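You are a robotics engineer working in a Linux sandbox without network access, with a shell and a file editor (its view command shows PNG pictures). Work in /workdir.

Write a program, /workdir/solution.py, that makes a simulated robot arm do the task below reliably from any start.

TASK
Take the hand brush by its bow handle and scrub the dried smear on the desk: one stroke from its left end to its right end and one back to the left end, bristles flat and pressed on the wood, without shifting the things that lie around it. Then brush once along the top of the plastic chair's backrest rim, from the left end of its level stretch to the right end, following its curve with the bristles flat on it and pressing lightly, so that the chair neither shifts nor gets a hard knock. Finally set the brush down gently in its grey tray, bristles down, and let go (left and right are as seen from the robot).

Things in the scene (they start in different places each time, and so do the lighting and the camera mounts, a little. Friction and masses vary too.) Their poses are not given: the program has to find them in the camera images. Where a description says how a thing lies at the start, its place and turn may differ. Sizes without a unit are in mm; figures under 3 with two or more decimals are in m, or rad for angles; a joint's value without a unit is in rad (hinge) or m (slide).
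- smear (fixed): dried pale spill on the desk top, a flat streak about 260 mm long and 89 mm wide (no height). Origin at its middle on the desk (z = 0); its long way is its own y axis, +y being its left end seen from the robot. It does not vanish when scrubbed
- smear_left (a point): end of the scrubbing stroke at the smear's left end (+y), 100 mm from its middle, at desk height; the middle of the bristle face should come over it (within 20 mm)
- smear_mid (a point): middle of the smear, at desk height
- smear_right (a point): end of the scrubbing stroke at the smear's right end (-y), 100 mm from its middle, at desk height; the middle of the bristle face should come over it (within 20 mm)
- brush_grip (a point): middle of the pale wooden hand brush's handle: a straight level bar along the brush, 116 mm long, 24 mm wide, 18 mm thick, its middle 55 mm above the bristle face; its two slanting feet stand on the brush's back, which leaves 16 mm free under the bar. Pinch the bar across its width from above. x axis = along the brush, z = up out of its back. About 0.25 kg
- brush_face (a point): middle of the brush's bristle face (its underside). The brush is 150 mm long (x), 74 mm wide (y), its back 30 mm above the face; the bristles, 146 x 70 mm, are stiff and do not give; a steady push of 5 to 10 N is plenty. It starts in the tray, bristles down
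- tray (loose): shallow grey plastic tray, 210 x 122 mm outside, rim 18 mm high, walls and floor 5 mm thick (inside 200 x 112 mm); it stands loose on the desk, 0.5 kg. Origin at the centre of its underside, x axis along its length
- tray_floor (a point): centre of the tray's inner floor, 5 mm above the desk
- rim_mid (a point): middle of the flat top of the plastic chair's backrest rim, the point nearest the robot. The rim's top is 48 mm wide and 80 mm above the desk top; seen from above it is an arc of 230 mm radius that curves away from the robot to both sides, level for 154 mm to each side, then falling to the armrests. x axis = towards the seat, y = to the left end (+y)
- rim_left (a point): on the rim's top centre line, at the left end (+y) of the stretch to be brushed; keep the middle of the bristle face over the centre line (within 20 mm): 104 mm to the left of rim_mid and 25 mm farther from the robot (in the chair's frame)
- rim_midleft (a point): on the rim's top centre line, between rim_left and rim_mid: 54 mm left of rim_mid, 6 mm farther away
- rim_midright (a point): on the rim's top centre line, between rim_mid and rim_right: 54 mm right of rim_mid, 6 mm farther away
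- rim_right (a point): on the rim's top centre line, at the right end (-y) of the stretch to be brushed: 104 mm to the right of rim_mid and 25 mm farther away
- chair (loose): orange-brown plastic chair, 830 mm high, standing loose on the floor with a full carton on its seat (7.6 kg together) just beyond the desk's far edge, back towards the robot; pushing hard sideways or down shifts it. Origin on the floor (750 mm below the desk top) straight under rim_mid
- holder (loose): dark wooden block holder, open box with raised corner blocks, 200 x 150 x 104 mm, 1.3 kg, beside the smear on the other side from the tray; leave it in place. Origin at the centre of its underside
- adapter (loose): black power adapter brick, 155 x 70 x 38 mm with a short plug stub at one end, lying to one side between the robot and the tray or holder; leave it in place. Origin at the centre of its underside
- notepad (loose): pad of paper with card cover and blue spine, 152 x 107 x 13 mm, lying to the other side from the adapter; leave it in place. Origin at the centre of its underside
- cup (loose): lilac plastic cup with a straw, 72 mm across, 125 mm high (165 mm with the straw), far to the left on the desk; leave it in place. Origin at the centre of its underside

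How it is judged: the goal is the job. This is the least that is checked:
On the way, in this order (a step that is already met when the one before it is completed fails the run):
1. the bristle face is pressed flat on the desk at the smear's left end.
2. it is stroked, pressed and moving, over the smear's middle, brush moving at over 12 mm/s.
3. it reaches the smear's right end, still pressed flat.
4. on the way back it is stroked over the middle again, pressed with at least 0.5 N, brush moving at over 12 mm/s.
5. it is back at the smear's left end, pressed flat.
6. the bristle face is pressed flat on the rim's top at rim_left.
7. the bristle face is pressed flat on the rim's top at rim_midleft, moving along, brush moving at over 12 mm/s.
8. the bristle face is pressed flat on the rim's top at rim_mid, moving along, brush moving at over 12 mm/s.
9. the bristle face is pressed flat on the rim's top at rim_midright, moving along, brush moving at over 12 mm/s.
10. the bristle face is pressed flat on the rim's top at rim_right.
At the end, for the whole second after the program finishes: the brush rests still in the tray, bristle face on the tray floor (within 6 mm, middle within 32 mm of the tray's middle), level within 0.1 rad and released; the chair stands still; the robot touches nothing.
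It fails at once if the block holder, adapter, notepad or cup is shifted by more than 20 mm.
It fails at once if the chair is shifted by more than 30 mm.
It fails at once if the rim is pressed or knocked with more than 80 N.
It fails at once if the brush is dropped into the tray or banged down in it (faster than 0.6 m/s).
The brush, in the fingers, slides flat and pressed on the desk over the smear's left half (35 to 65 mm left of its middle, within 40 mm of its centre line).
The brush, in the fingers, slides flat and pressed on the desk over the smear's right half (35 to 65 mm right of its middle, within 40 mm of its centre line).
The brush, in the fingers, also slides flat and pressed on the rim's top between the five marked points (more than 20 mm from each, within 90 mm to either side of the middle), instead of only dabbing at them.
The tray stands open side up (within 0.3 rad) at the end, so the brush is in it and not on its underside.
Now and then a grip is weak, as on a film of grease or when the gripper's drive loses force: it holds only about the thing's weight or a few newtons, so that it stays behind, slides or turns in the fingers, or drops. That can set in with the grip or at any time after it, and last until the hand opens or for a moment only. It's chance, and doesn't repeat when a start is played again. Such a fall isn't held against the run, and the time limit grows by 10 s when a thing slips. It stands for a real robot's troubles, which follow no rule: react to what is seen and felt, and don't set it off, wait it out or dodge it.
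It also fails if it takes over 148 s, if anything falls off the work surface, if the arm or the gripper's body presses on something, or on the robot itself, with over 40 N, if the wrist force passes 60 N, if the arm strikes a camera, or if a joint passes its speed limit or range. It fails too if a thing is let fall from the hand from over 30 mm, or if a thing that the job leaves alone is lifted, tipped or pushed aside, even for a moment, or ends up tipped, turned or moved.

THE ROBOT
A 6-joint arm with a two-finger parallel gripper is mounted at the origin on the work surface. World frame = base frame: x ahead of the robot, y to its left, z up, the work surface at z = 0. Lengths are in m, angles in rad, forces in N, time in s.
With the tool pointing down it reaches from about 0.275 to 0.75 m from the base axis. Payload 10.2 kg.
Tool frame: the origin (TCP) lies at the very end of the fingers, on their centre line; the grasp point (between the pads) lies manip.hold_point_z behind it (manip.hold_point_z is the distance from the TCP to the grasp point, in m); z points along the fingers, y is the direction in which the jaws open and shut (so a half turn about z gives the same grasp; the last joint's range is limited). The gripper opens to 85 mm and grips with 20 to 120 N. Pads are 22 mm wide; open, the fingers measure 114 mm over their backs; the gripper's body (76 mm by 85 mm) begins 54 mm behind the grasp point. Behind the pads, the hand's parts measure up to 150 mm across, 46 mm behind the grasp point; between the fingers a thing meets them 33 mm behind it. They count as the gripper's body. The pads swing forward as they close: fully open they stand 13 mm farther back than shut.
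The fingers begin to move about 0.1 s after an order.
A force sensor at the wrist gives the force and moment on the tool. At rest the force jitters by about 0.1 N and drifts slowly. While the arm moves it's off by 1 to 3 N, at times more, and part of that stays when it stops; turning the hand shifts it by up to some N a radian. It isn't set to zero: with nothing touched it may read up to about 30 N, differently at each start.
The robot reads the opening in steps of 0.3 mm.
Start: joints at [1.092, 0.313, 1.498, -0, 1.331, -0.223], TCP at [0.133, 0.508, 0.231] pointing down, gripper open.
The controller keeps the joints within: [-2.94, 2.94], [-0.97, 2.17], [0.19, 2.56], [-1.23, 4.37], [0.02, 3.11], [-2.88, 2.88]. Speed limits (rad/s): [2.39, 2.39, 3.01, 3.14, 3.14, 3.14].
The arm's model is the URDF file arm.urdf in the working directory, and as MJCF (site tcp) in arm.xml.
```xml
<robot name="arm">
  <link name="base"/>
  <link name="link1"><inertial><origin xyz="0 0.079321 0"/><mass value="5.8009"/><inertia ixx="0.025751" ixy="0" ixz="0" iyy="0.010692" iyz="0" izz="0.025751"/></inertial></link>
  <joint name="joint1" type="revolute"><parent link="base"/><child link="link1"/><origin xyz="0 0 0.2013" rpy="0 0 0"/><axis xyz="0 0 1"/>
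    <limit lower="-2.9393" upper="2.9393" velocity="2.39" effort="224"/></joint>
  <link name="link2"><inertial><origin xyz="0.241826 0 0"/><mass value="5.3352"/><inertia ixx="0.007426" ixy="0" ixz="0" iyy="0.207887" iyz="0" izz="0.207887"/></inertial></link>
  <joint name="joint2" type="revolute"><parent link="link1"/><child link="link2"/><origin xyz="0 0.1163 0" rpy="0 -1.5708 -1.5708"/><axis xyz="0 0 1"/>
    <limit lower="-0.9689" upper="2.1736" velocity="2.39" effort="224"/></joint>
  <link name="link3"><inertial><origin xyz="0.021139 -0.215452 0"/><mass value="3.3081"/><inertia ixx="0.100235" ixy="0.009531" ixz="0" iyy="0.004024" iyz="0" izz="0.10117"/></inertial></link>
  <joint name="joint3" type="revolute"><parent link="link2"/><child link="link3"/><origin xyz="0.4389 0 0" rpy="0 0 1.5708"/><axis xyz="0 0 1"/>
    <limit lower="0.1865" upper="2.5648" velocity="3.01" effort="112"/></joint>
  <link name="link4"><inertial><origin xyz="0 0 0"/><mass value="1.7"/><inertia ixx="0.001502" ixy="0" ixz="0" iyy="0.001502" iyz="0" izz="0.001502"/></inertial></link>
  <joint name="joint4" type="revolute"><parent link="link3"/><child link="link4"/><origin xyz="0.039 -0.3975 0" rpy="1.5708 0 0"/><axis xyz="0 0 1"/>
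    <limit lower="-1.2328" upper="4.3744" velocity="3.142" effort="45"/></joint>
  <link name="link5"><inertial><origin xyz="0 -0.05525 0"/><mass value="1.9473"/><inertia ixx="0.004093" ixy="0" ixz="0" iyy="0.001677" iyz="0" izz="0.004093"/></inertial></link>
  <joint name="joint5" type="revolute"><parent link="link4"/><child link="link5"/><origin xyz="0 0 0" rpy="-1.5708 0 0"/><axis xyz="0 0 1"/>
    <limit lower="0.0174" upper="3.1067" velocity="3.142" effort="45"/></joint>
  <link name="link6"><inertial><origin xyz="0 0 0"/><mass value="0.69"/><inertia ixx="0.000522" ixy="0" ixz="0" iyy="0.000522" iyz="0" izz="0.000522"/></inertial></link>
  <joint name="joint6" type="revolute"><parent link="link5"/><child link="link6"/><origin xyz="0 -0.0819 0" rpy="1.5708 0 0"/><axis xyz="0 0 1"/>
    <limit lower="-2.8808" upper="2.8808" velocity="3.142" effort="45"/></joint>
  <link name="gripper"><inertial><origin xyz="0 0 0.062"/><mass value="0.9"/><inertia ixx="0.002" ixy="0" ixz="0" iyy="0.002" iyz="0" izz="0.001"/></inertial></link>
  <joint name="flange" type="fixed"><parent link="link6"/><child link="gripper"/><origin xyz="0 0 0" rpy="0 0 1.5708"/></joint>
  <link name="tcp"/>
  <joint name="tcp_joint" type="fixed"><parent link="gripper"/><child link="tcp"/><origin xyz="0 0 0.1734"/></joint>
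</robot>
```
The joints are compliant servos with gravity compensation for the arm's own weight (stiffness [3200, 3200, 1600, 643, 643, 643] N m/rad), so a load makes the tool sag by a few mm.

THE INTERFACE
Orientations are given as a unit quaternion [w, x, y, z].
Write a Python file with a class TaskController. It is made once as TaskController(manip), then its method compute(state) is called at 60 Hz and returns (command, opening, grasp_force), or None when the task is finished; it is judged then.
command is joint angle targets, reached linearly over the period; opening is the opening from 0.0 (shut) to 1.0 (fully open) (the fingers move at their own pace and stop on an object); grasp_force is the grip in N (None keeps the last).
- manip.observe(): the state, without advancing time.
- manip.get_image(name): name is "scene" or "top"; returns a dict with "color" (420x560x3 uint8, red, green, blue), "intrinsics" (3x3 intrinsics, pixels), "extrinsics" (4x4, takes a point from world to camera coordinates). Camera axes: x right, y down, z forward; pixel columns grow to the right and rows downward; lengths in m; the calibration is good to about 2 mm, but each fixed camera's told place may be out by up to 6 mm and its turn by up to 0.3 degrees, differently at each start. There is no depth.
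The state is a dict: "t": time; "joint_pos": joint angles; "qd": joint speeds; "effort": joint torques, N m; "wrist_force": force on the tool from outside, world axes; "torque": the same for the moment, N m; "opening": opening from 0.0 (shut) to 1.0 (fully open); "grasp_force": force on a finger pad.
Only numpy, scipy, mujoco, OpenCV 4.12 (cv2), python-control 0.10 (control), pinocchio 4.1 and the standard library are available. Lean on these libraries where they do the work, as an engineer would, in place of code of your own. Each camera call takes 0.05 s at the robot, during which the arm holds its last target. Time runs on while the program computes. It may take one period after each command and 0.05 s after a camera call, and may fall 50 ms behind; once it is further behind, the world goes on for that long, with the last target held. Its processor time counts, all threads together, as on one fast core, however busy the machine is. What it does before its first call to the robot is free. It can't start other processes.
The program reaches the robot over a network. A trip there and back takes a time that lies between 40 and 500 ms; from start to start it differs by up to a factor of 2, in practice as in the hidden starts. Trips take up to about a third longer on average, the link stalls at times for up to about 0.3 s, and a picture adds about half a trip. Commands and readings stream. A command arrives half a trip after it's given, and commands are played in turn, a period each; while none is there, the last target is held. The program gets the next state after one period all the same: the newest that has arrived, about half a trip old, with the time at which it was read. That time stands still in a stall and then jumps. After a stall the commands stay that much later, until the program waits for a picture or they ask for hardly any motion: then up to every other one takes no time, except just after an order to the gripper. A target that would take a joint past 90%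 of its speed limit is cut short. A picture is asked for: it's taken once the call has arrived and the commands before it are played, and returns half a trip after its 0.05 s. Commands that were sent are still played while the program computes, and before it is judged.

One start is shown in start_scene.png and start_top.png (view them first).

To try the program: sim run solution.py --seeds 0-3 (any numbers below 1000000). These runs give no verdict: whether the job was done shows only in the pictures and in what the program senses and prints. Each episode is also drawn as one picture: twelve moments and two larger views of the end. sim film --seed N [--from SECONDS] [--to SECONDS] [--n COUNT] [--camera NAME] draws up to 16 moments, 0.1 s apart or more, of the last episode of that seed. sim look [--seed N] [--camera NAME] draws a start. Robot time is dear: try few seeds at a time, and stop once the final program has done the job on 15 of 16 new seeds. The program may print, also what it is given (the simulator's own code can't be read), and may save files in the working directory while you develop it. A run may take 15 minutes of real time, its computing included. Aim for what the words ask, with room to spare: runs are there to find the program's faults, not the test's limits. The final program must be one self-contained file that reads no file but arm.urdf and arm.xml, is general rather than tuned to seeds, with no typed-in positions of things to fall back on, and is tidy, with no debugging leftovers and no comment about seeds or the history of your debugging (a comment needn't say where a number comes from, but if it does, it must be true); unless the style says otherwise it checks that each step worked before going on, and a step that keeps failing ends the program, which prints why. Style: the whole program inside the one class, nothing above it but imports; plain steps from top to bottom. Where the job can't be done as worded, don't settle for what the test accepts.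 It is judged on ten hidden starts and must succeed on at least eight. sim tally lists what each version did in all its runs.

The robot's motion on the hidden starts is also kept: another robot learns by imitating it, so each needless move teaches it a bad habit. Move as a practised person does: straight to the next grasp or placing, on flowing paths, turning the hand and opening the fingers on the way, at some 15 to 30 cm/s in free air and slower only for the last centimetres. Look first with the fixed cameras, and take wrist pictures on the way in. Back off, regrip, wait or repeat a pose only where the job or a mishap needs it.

View /workdir/start_scene.png

View /workdir/start_top.png

```bash
cd /workdir; ls -la; cat arm.xml; sim --help; sim run --help; sim look --help; sim film --help; nproc
```

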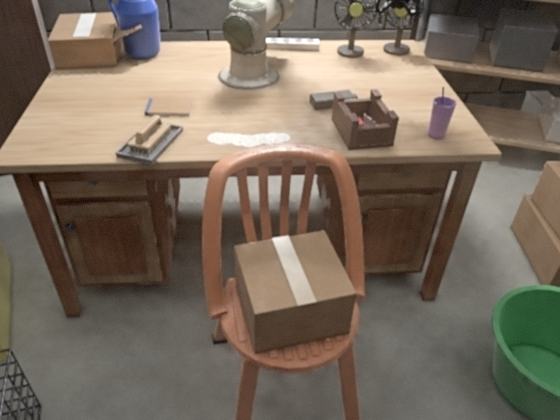

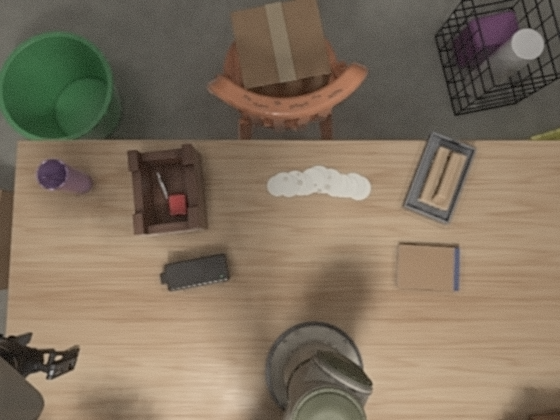

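```text
total 652
drwxr-xr-x  3 agent agent   4096 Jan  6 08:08 .
drwxr-xr-x 23 root  root    4096 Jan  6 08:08 ..
-rw-r--r--  1 agent agent   2907 Jan  1  1970 arm.urdf
-rw-r--r--  1 agent agent   1965 Jan  1  1970 arm.xml
drwxr-xr-x  2 agent agent   4096 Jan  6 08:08 pics
-rw-r--r--  1 agent agent 306094 Jan  1  1970 start_scene.png
-rw-r--r--  1 agent agent 336885 Jan  1  1970 start_top.png
<mujoco model="arm">
  <compiler angle="radian" eulerseq="XYZ"/>
  <worldbody>
    <body name="link1" pos="0 0 0.2013" euler="0 0 0">
      <joint name="joint1" axis="0 0 1" range="-2.9393 2.9393" armature="3.93"/>
      <inertial pos="0 0.079321 0" mass="5.8009" fullinertia="0.025751 0.010692 0.025751 0 0 0"/>
      <body name="link2" pos="0 0.1163 0" euler="0 -1.5708 -1.5708">
        <joint name="joint2" axis="0 0 1" range="-0.9689 2.1736" armature="3.92"/>
        <inertial pos="0.241826 0 0" mass="5.3352" fullinertia="0.007426 0.207887 0.207887 0 0 0"/>
        <body name="link3" pos="0.4389 0 0" euler="0 0 1.5708">
          <joint name="joint3" axis="0 0 1" range="0.1865 2.5648" armature="1.71"/>
          <inertial pos="0.021139 -0.215452 0" mass="3.3081" fullinertia="0.100235 0.004024 0.10117 0.009531 0 0"/>
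          <body name="link4" pos="0.039 -0.3975 0" euler="1.5708 0 0">
            <joint name="joint4" axis="0 0 1" range="-1.2328 4.3744" armature="0.545"/>
            <inertial pos="0 0 0" mass="1.7" fullinertia="0.001502 0.001502 0.001502 0 0 0"/>
            <body name="link5" pos="0 0 0" euler="-1.5708 0 0">
              <joint name="joint5" axis="0 0 1" range="0.0174 3.1067" armature="0.545"/>
              <inertial pos="0 -0.05525 0" mass="1.9473" fullinertia="0.004093 0.001677 0.004093 0 0 0"/>
              <body name="link6" pos="0 -0.0819 0" euler="1.5708 0 0">
                <joint name="joint6" axis="0 0 1" range="-2.8808 2.8808" armature="0.542"/>
                <inertial pos="0 0 0" mass="0.69" fullinertia="0.000522 0.000522 0.000522 0 0 0"/>
                <body name="gripper" pos="0 0 0" euler="0 0 1.5708">
                  <inertial pos="0 0 0.062" mass="0.9" diaginertia="0.002 0.002 0.001"/>
                  <site name="tcp" pos="0 0 0.1734"/>
                </body>
              </body>
            </body>
          </body>
        </body>
      </body>
    </body>
  </worldbody>
</mujoco>usage: sim [-h] {run,look,film,tally} ...

positional arguments:
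  {run,look,film,tally}

options:
  -h, --help            show this help message and exit
usage: sim run [-h] [--seeds SEEDS] [--film] program

positional arguments:
  program

options:
  -h, --help     show this help message and exit
  --seeds SEEDS
  --film
usage: sim look [-h] [--seed SEED] [--camera CAMERA]

options:
  -h, --help       show this help message and exit
  --seed SEED
  --camera CAMERA
usage: sim film [-h] [--seed SEED] [--from START] [--to STOP] [--n N]
                [--camera CAMERA]

options:
  -h, --help       show this help message and exit
  --seed SEED
  --from START
  --to STOP
  --n N
  --camera CAMERA
4
```

```bash
cd /workdir; mkdir -p data; cat > grab.py <<'E'
import numpy as np, pickle, time, os
class TaskController:
    def __init__(s, manip):
        s.m=manip
        print([a for a in dir(manip) if not a.startswith('_')], manip.hold_point_z)
        st=manip.observe(); print(st)
        d={n:[manip.get_image(n) for i in range(2)] for n in ('top','scene')}
        print(manip.observe()['t'])
        for n in d: print(n,d[n][0]['intrinsics'],d[n][0]['extrinsics'])
        k=str(abs(hash(d['top'][0]['extrinsics'].tobytes()))%10**8)
        print('file',k)
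        pickle.dump(d,open('data/%s.pkl'%k,'wb'))
    def compute(s,st): return None
E
sim run grab.py --seeds 0-1; ls data pics; sim look --seed 2; ls pics
```

```text
seed 0: ran (3.63 s)
  peaks (forces smoothed over 0.04 s; joint_speed as a share of its limit): {'wrist_N': 0.02, 'joint_speed': 0.0}
  printed:
    ['PlanningError', 'get_image', 'hold_point_z', 'observe'] 0.0187
    {'t': 0.0, 'joint_pos': array([ 1.09157122e+00,  3.13437640e-01,  1.49850191e+00,  1.12284897e-05,
            1.33099902e+00, -2.23475105e-01]), 'qd': array([ 6.15407210e-04, -4.00998131e-04, -1.21292694e-03, -5.26005568e-04,
           -6.08166185e-04,  5.08102905e-05]), 'effort': array([ 3.27875244e-02, -4.11186496e+01, -2.59629495e+01, -4.31663211e-02,
           -3.58782698e-03,  1.62960015e-02]), 'wrist_force': array([  9.37829789,  18.2261997 , -30.54171253]), 'torque': array([ 0.87654419, -0.47161019, -0.01161019]), 'grasp_force': 0.0, 'opening': 0.9993676814988289}
    2.175
    top [[364.65532199   0.         279.1608869 ]
     [  0.         364.65532199 212.46061884]
     [  0.           0.           1.        ]] [[ 1.10947638e-02 -9.99938292e-01 -5.64386586e-04  7.44158126e-02]
     [-9.96340092e-01 -1.10069964e-02 -8.47659493e-02  3.94279109e-01]
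     [ 8.47545064e-02  1.50277917e-03 -9.96400730e-01  9.01293796e-01]
     [ 0.00000000e+00  0.00000000e+00  0.00000000e+00  1.00000000e+00]]
    scene [[496.19344524   0.         274.76474721]
     [  0.         496.19344524 205.88073636]
     [  0.           0.           1.        ]] [[ 0.10496058  0.99445145  0.0070417  -0.11802585]
     [ 0.62205645 -0.06012786 -0.78066024 -0.48829716]
     [-0.77590531  0.08631888 -0.624916    1.96871918]
     [ 0.          0.          0.          1.        ]]
    file 16189275
seed 1: ran (3.79 s)
  peaks (forces smoothed over 0.04 s; joint_speed as a share of its limit): {'wrist_N': 0.02, 'joint_speed': 0.0}
  printed:
    ['PlanningError', 'get_image', 'hold_point_z', 'observe'] 0.0187
    {'t': 0.0, 'joint_pos': array([ 1.09160612e+00,  3.13469627e-01,  1.49845323e+00, -2.35136637e-05,
            1.33100888e+00, -2.23382785e-01]), 'qd': array([-2.43700244e-04,  2.04612709e-04, -1.02969413e-03, -6.06598365e-05,
            1.78246170e-03,  1.13480661e-03]), 'effort': array([ 4.16164420e-02, -4.11720380e+01, -2.59427988e+01, -3.71200219e-02,
            4.14023718e-02,  3.79244348e-02]), 'wrist_force': array([  2.76974491, -17.23217853,  -7.87172481]), 'torque': array([-0.15009299, -0.1221012 ,  0.22395495]), 'grasp_force': 0.0, 'opening': 0.9993676814988289}
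    2.2917
    top [[364.65532199   0.         279.1608869 ]
     [  0.         364.65532199 212.46061884]
     [  0.           0.           1.        ]] [[ 0.01429769 -0.99962443  0.0233788   0.07217802]
     [-0.99603459 -0.01629188 -0.08746244  0.39521834]
     [ 0.08781048 -0.02203558 -0.99589344  0.88415245]
     [ 0.          0.          0.          1.        ]]
    scene [[496.19344524   0.         274.76474721]
     [  0.         496.19344524 205.88073636]
     [  0.           0.           1.        ]] [[ 0.10810593  0.99402588 -0.01502204 -0.12401142]
     [ 0.63644546 -0.08080936 -0.76707694 -0.51596515]
     [-0.76370825  0.07336485 -0.64137923  1.94581756]
     [ 0.          0.          0.          1.        ]]
    file 48531720
2 run
data:
16189275.pkl
48531720.pkl

pics:
picture: /workdir/pics/look_1.png
look_1.png
```

```bash
cd /workdir; cat > grab.py <<'E'
import numpy as np, pickle, glob
class TaskController:
    def __init__(s, manip):
        t0=manip.observe()['t']
        d={n:[manip.get_image(n)] for n in ('top','scene')}
        k=str(int(abs(d['top'][0]['extrinsics'].sum())*1e8)%10**6)
        print('file',k, manip.observe()['t']-t0)
        pickle.dump(d,open('data/%s.pkl'%k,'wb'))
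    def compute(s,st): return None
E
sim run grab.py --seeds 2-13 | grep -E "seed|file" | paste - - | tee grab.log
mv data/16189275.pkl data/s0.pkl; mv data/48531720.pkl data/s1.pkl
awk '{gsub(":","",$2); print "mv data/"$7".pkl data/s"$2".pkl"}' grab.log | sh; ls data
python -c "
import pickle,cv2,numpy as np
for n in ('top','scene'):
    I=[pickle.load(open(f'data/s{i}.pkl','rb'))[n][0]['color'][:,:,::-1] for i in range(12)]
    cv2.imwrite(f'm_{n}.png',np.vstack([np.hstack(I[3*r:3*r+3]) for r in range(4)]))
"
```

View /workdir/m_top.png

View /workdir/m_scene.png

```text
seed 2: ran (2.68 s)	    file 521510 1.1583
seed 3: ran (2.4 s)	    file 445636 0.9417
seed 4: ran (2.72 s)	    file 96189 1.2167
seed 5: ran (2.69 s)	    file 361045 1.1917
seed 6: ran (2.97 s)	    file 406086 1.4167
seed 7: ran (2.52 s)	    file 614732 1.05
seed 8: ran (2.67 s)	    file 241308 1.175
seed 9: ran (2.78 s)	    file 163106 1.2917
seed 10: ran (2.72 s)	    file 72640 1.225
seed 11: ran (2.87 s)	    file 762151 1.3083
seed 12: ran (2.32 s)	    file 411970 0.775
seed 13: ran (2.51 s)	    file 442936 1.0333
s0.pkl
s1.pkl
s10.pkl
s11.pkl
s12.pkl
s13.pkl
s2.pkl
s3.pkl
s4.pkl
s5.pkl
s6.pkl
s7.pkl
s8.pkl
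s9.pkl
```

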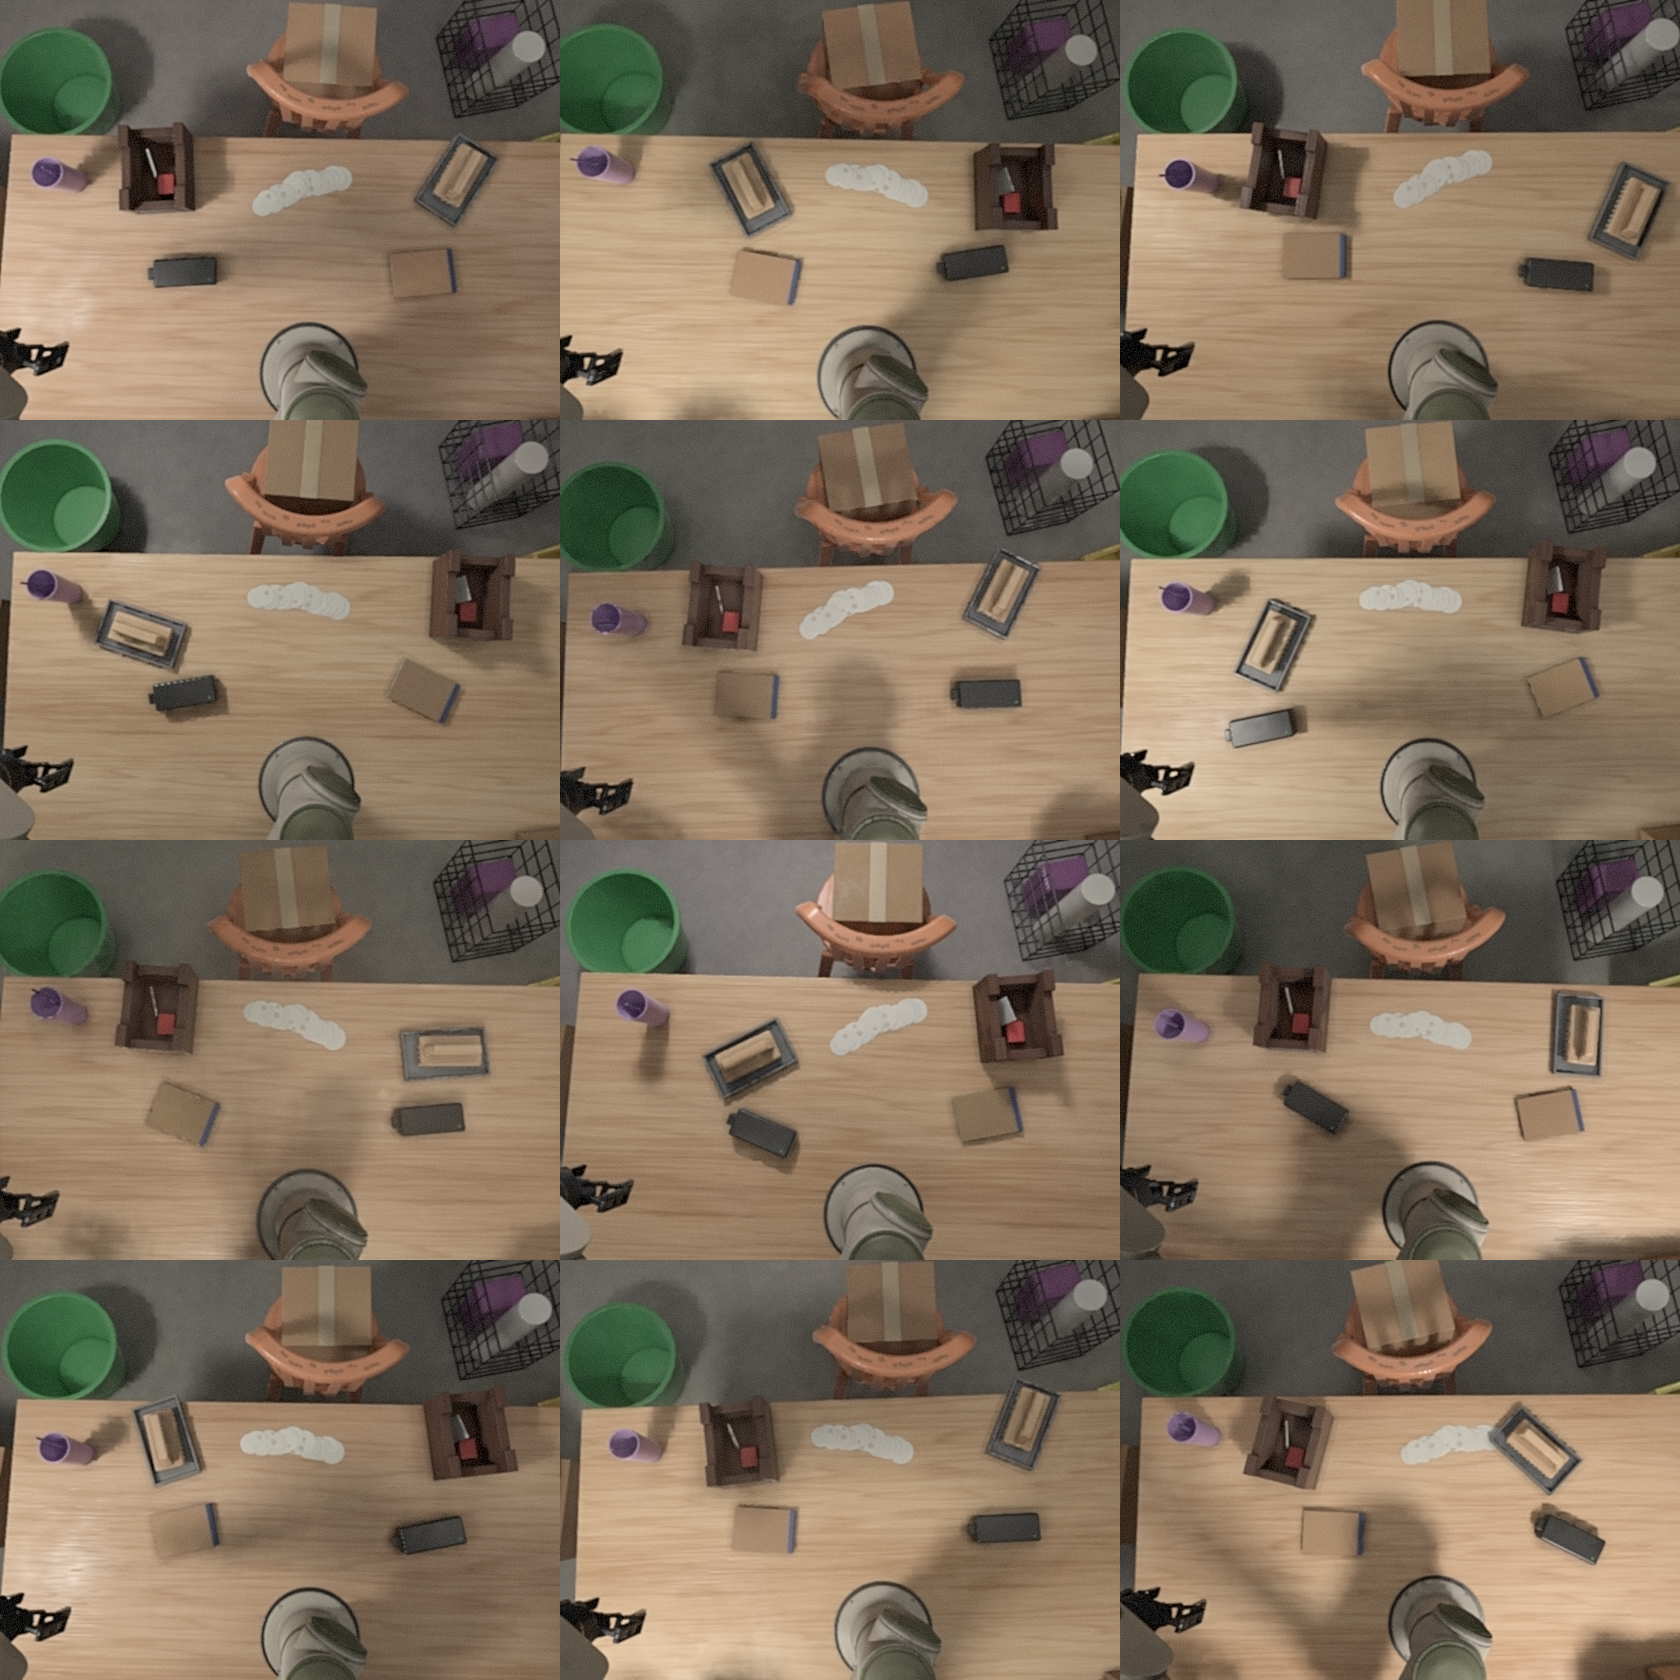

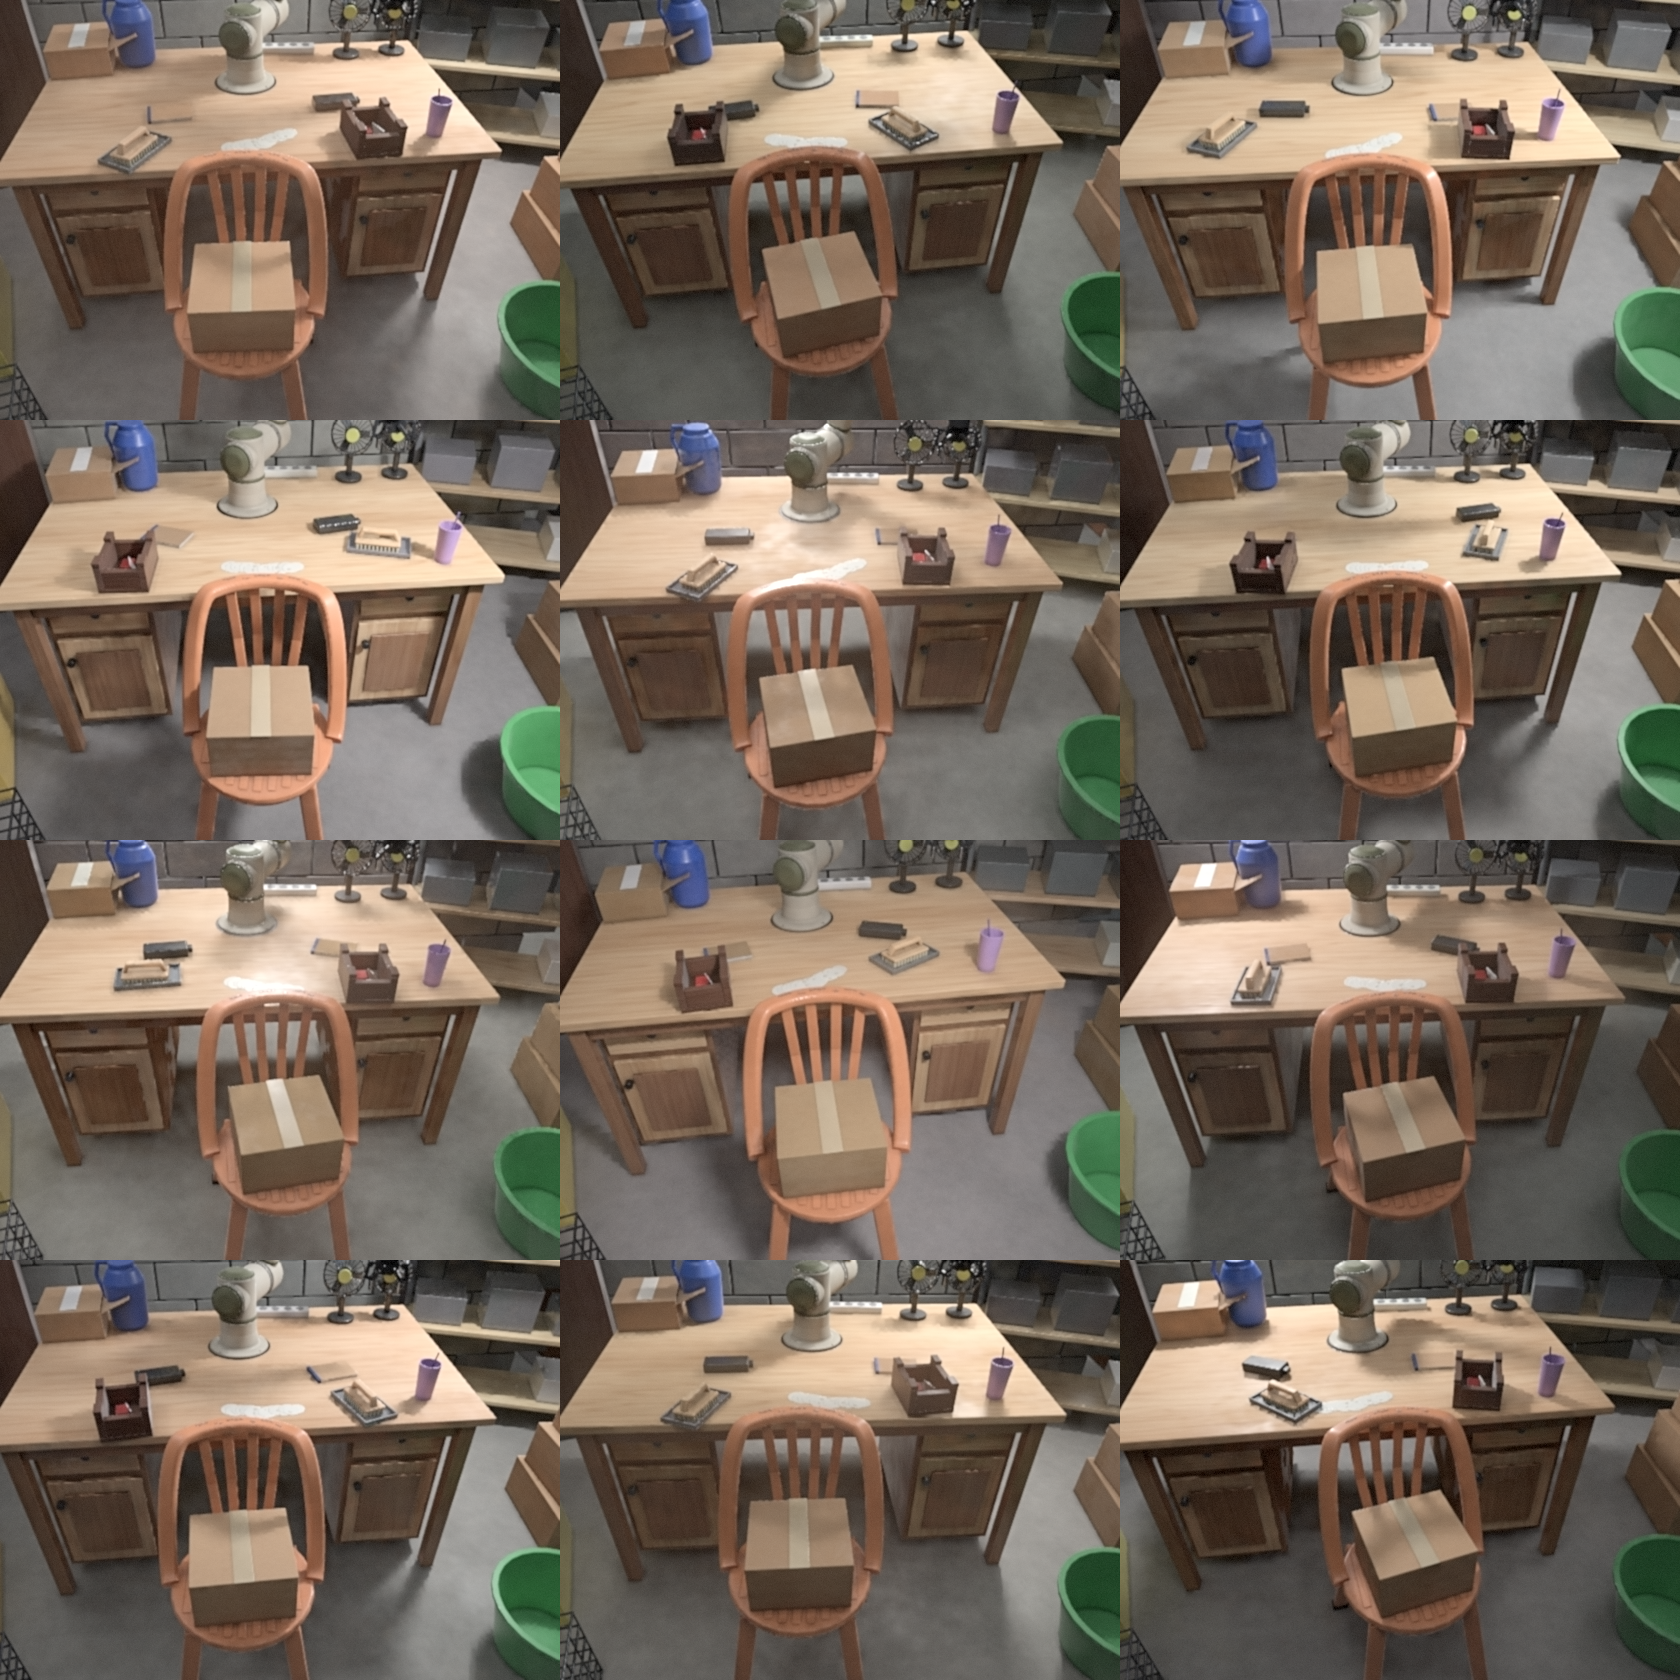

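```bash
cd /workdir; cat > ut.py <<'E'
import pickle,cv2,numpy as np
def load(i): 
    d=pickle.load(open(f'data/s{i}.pkl','rb')); return {n:d[n][0] for n in d}
def proj(c,P):
    P=np.asarray(P,float); X=P@c['extrinsics'][:3,:3].T+c['extrinsics'][:3,3]; u=X@c['intrinsics'].T
    return u[...,:2]/u[...,2:]
def rect(c,z,x0,x1,y0,y1,res=0.001):
    xs=np.arange(x1,x0,-res); ys=np.arange(y1,y0,-res)
    X,Y=np.meshgrid(xs,ys,indexing='ij'); u=proj(c,np.stack([X,Y,np.full_like(X,z)],-1)).astype(np.float32)
    return cv2.remap(c['color'],u[...,0],u[...,1],cv2.INTER_CUBIC)
E
python -c "
from ut import *
I=[rect(load(i)['top'],0,.2,.8,-.55,.55,.0012) for i in (0,3,5,6,7,11)]
cv2.imwrite('a.png',np.vstack([np.hstack(I[2*r:2*r+2]) for r in range(3)])[:,:,::-1])
c=load(0)
for n in c: 
  E=c[n]['extrinsics'];print(-E[:3,:3].T@E[:3,3])
I=[rect(load(i)['top'],0.08,.45,.85,-.3,.25,.001) for i in range(12)]
cv2.imwrite('b.png',np.vstack([np.hstack(I[3*r:3*r+3]) for r in range(4)])[:,:,::-1])
"
```

View /workdir/a.png

View /workdir/b.png

```text
[0.31562175 0.0773966  0.93151324]
[ 1.84367612 -0.08192693  0.84992104]
```

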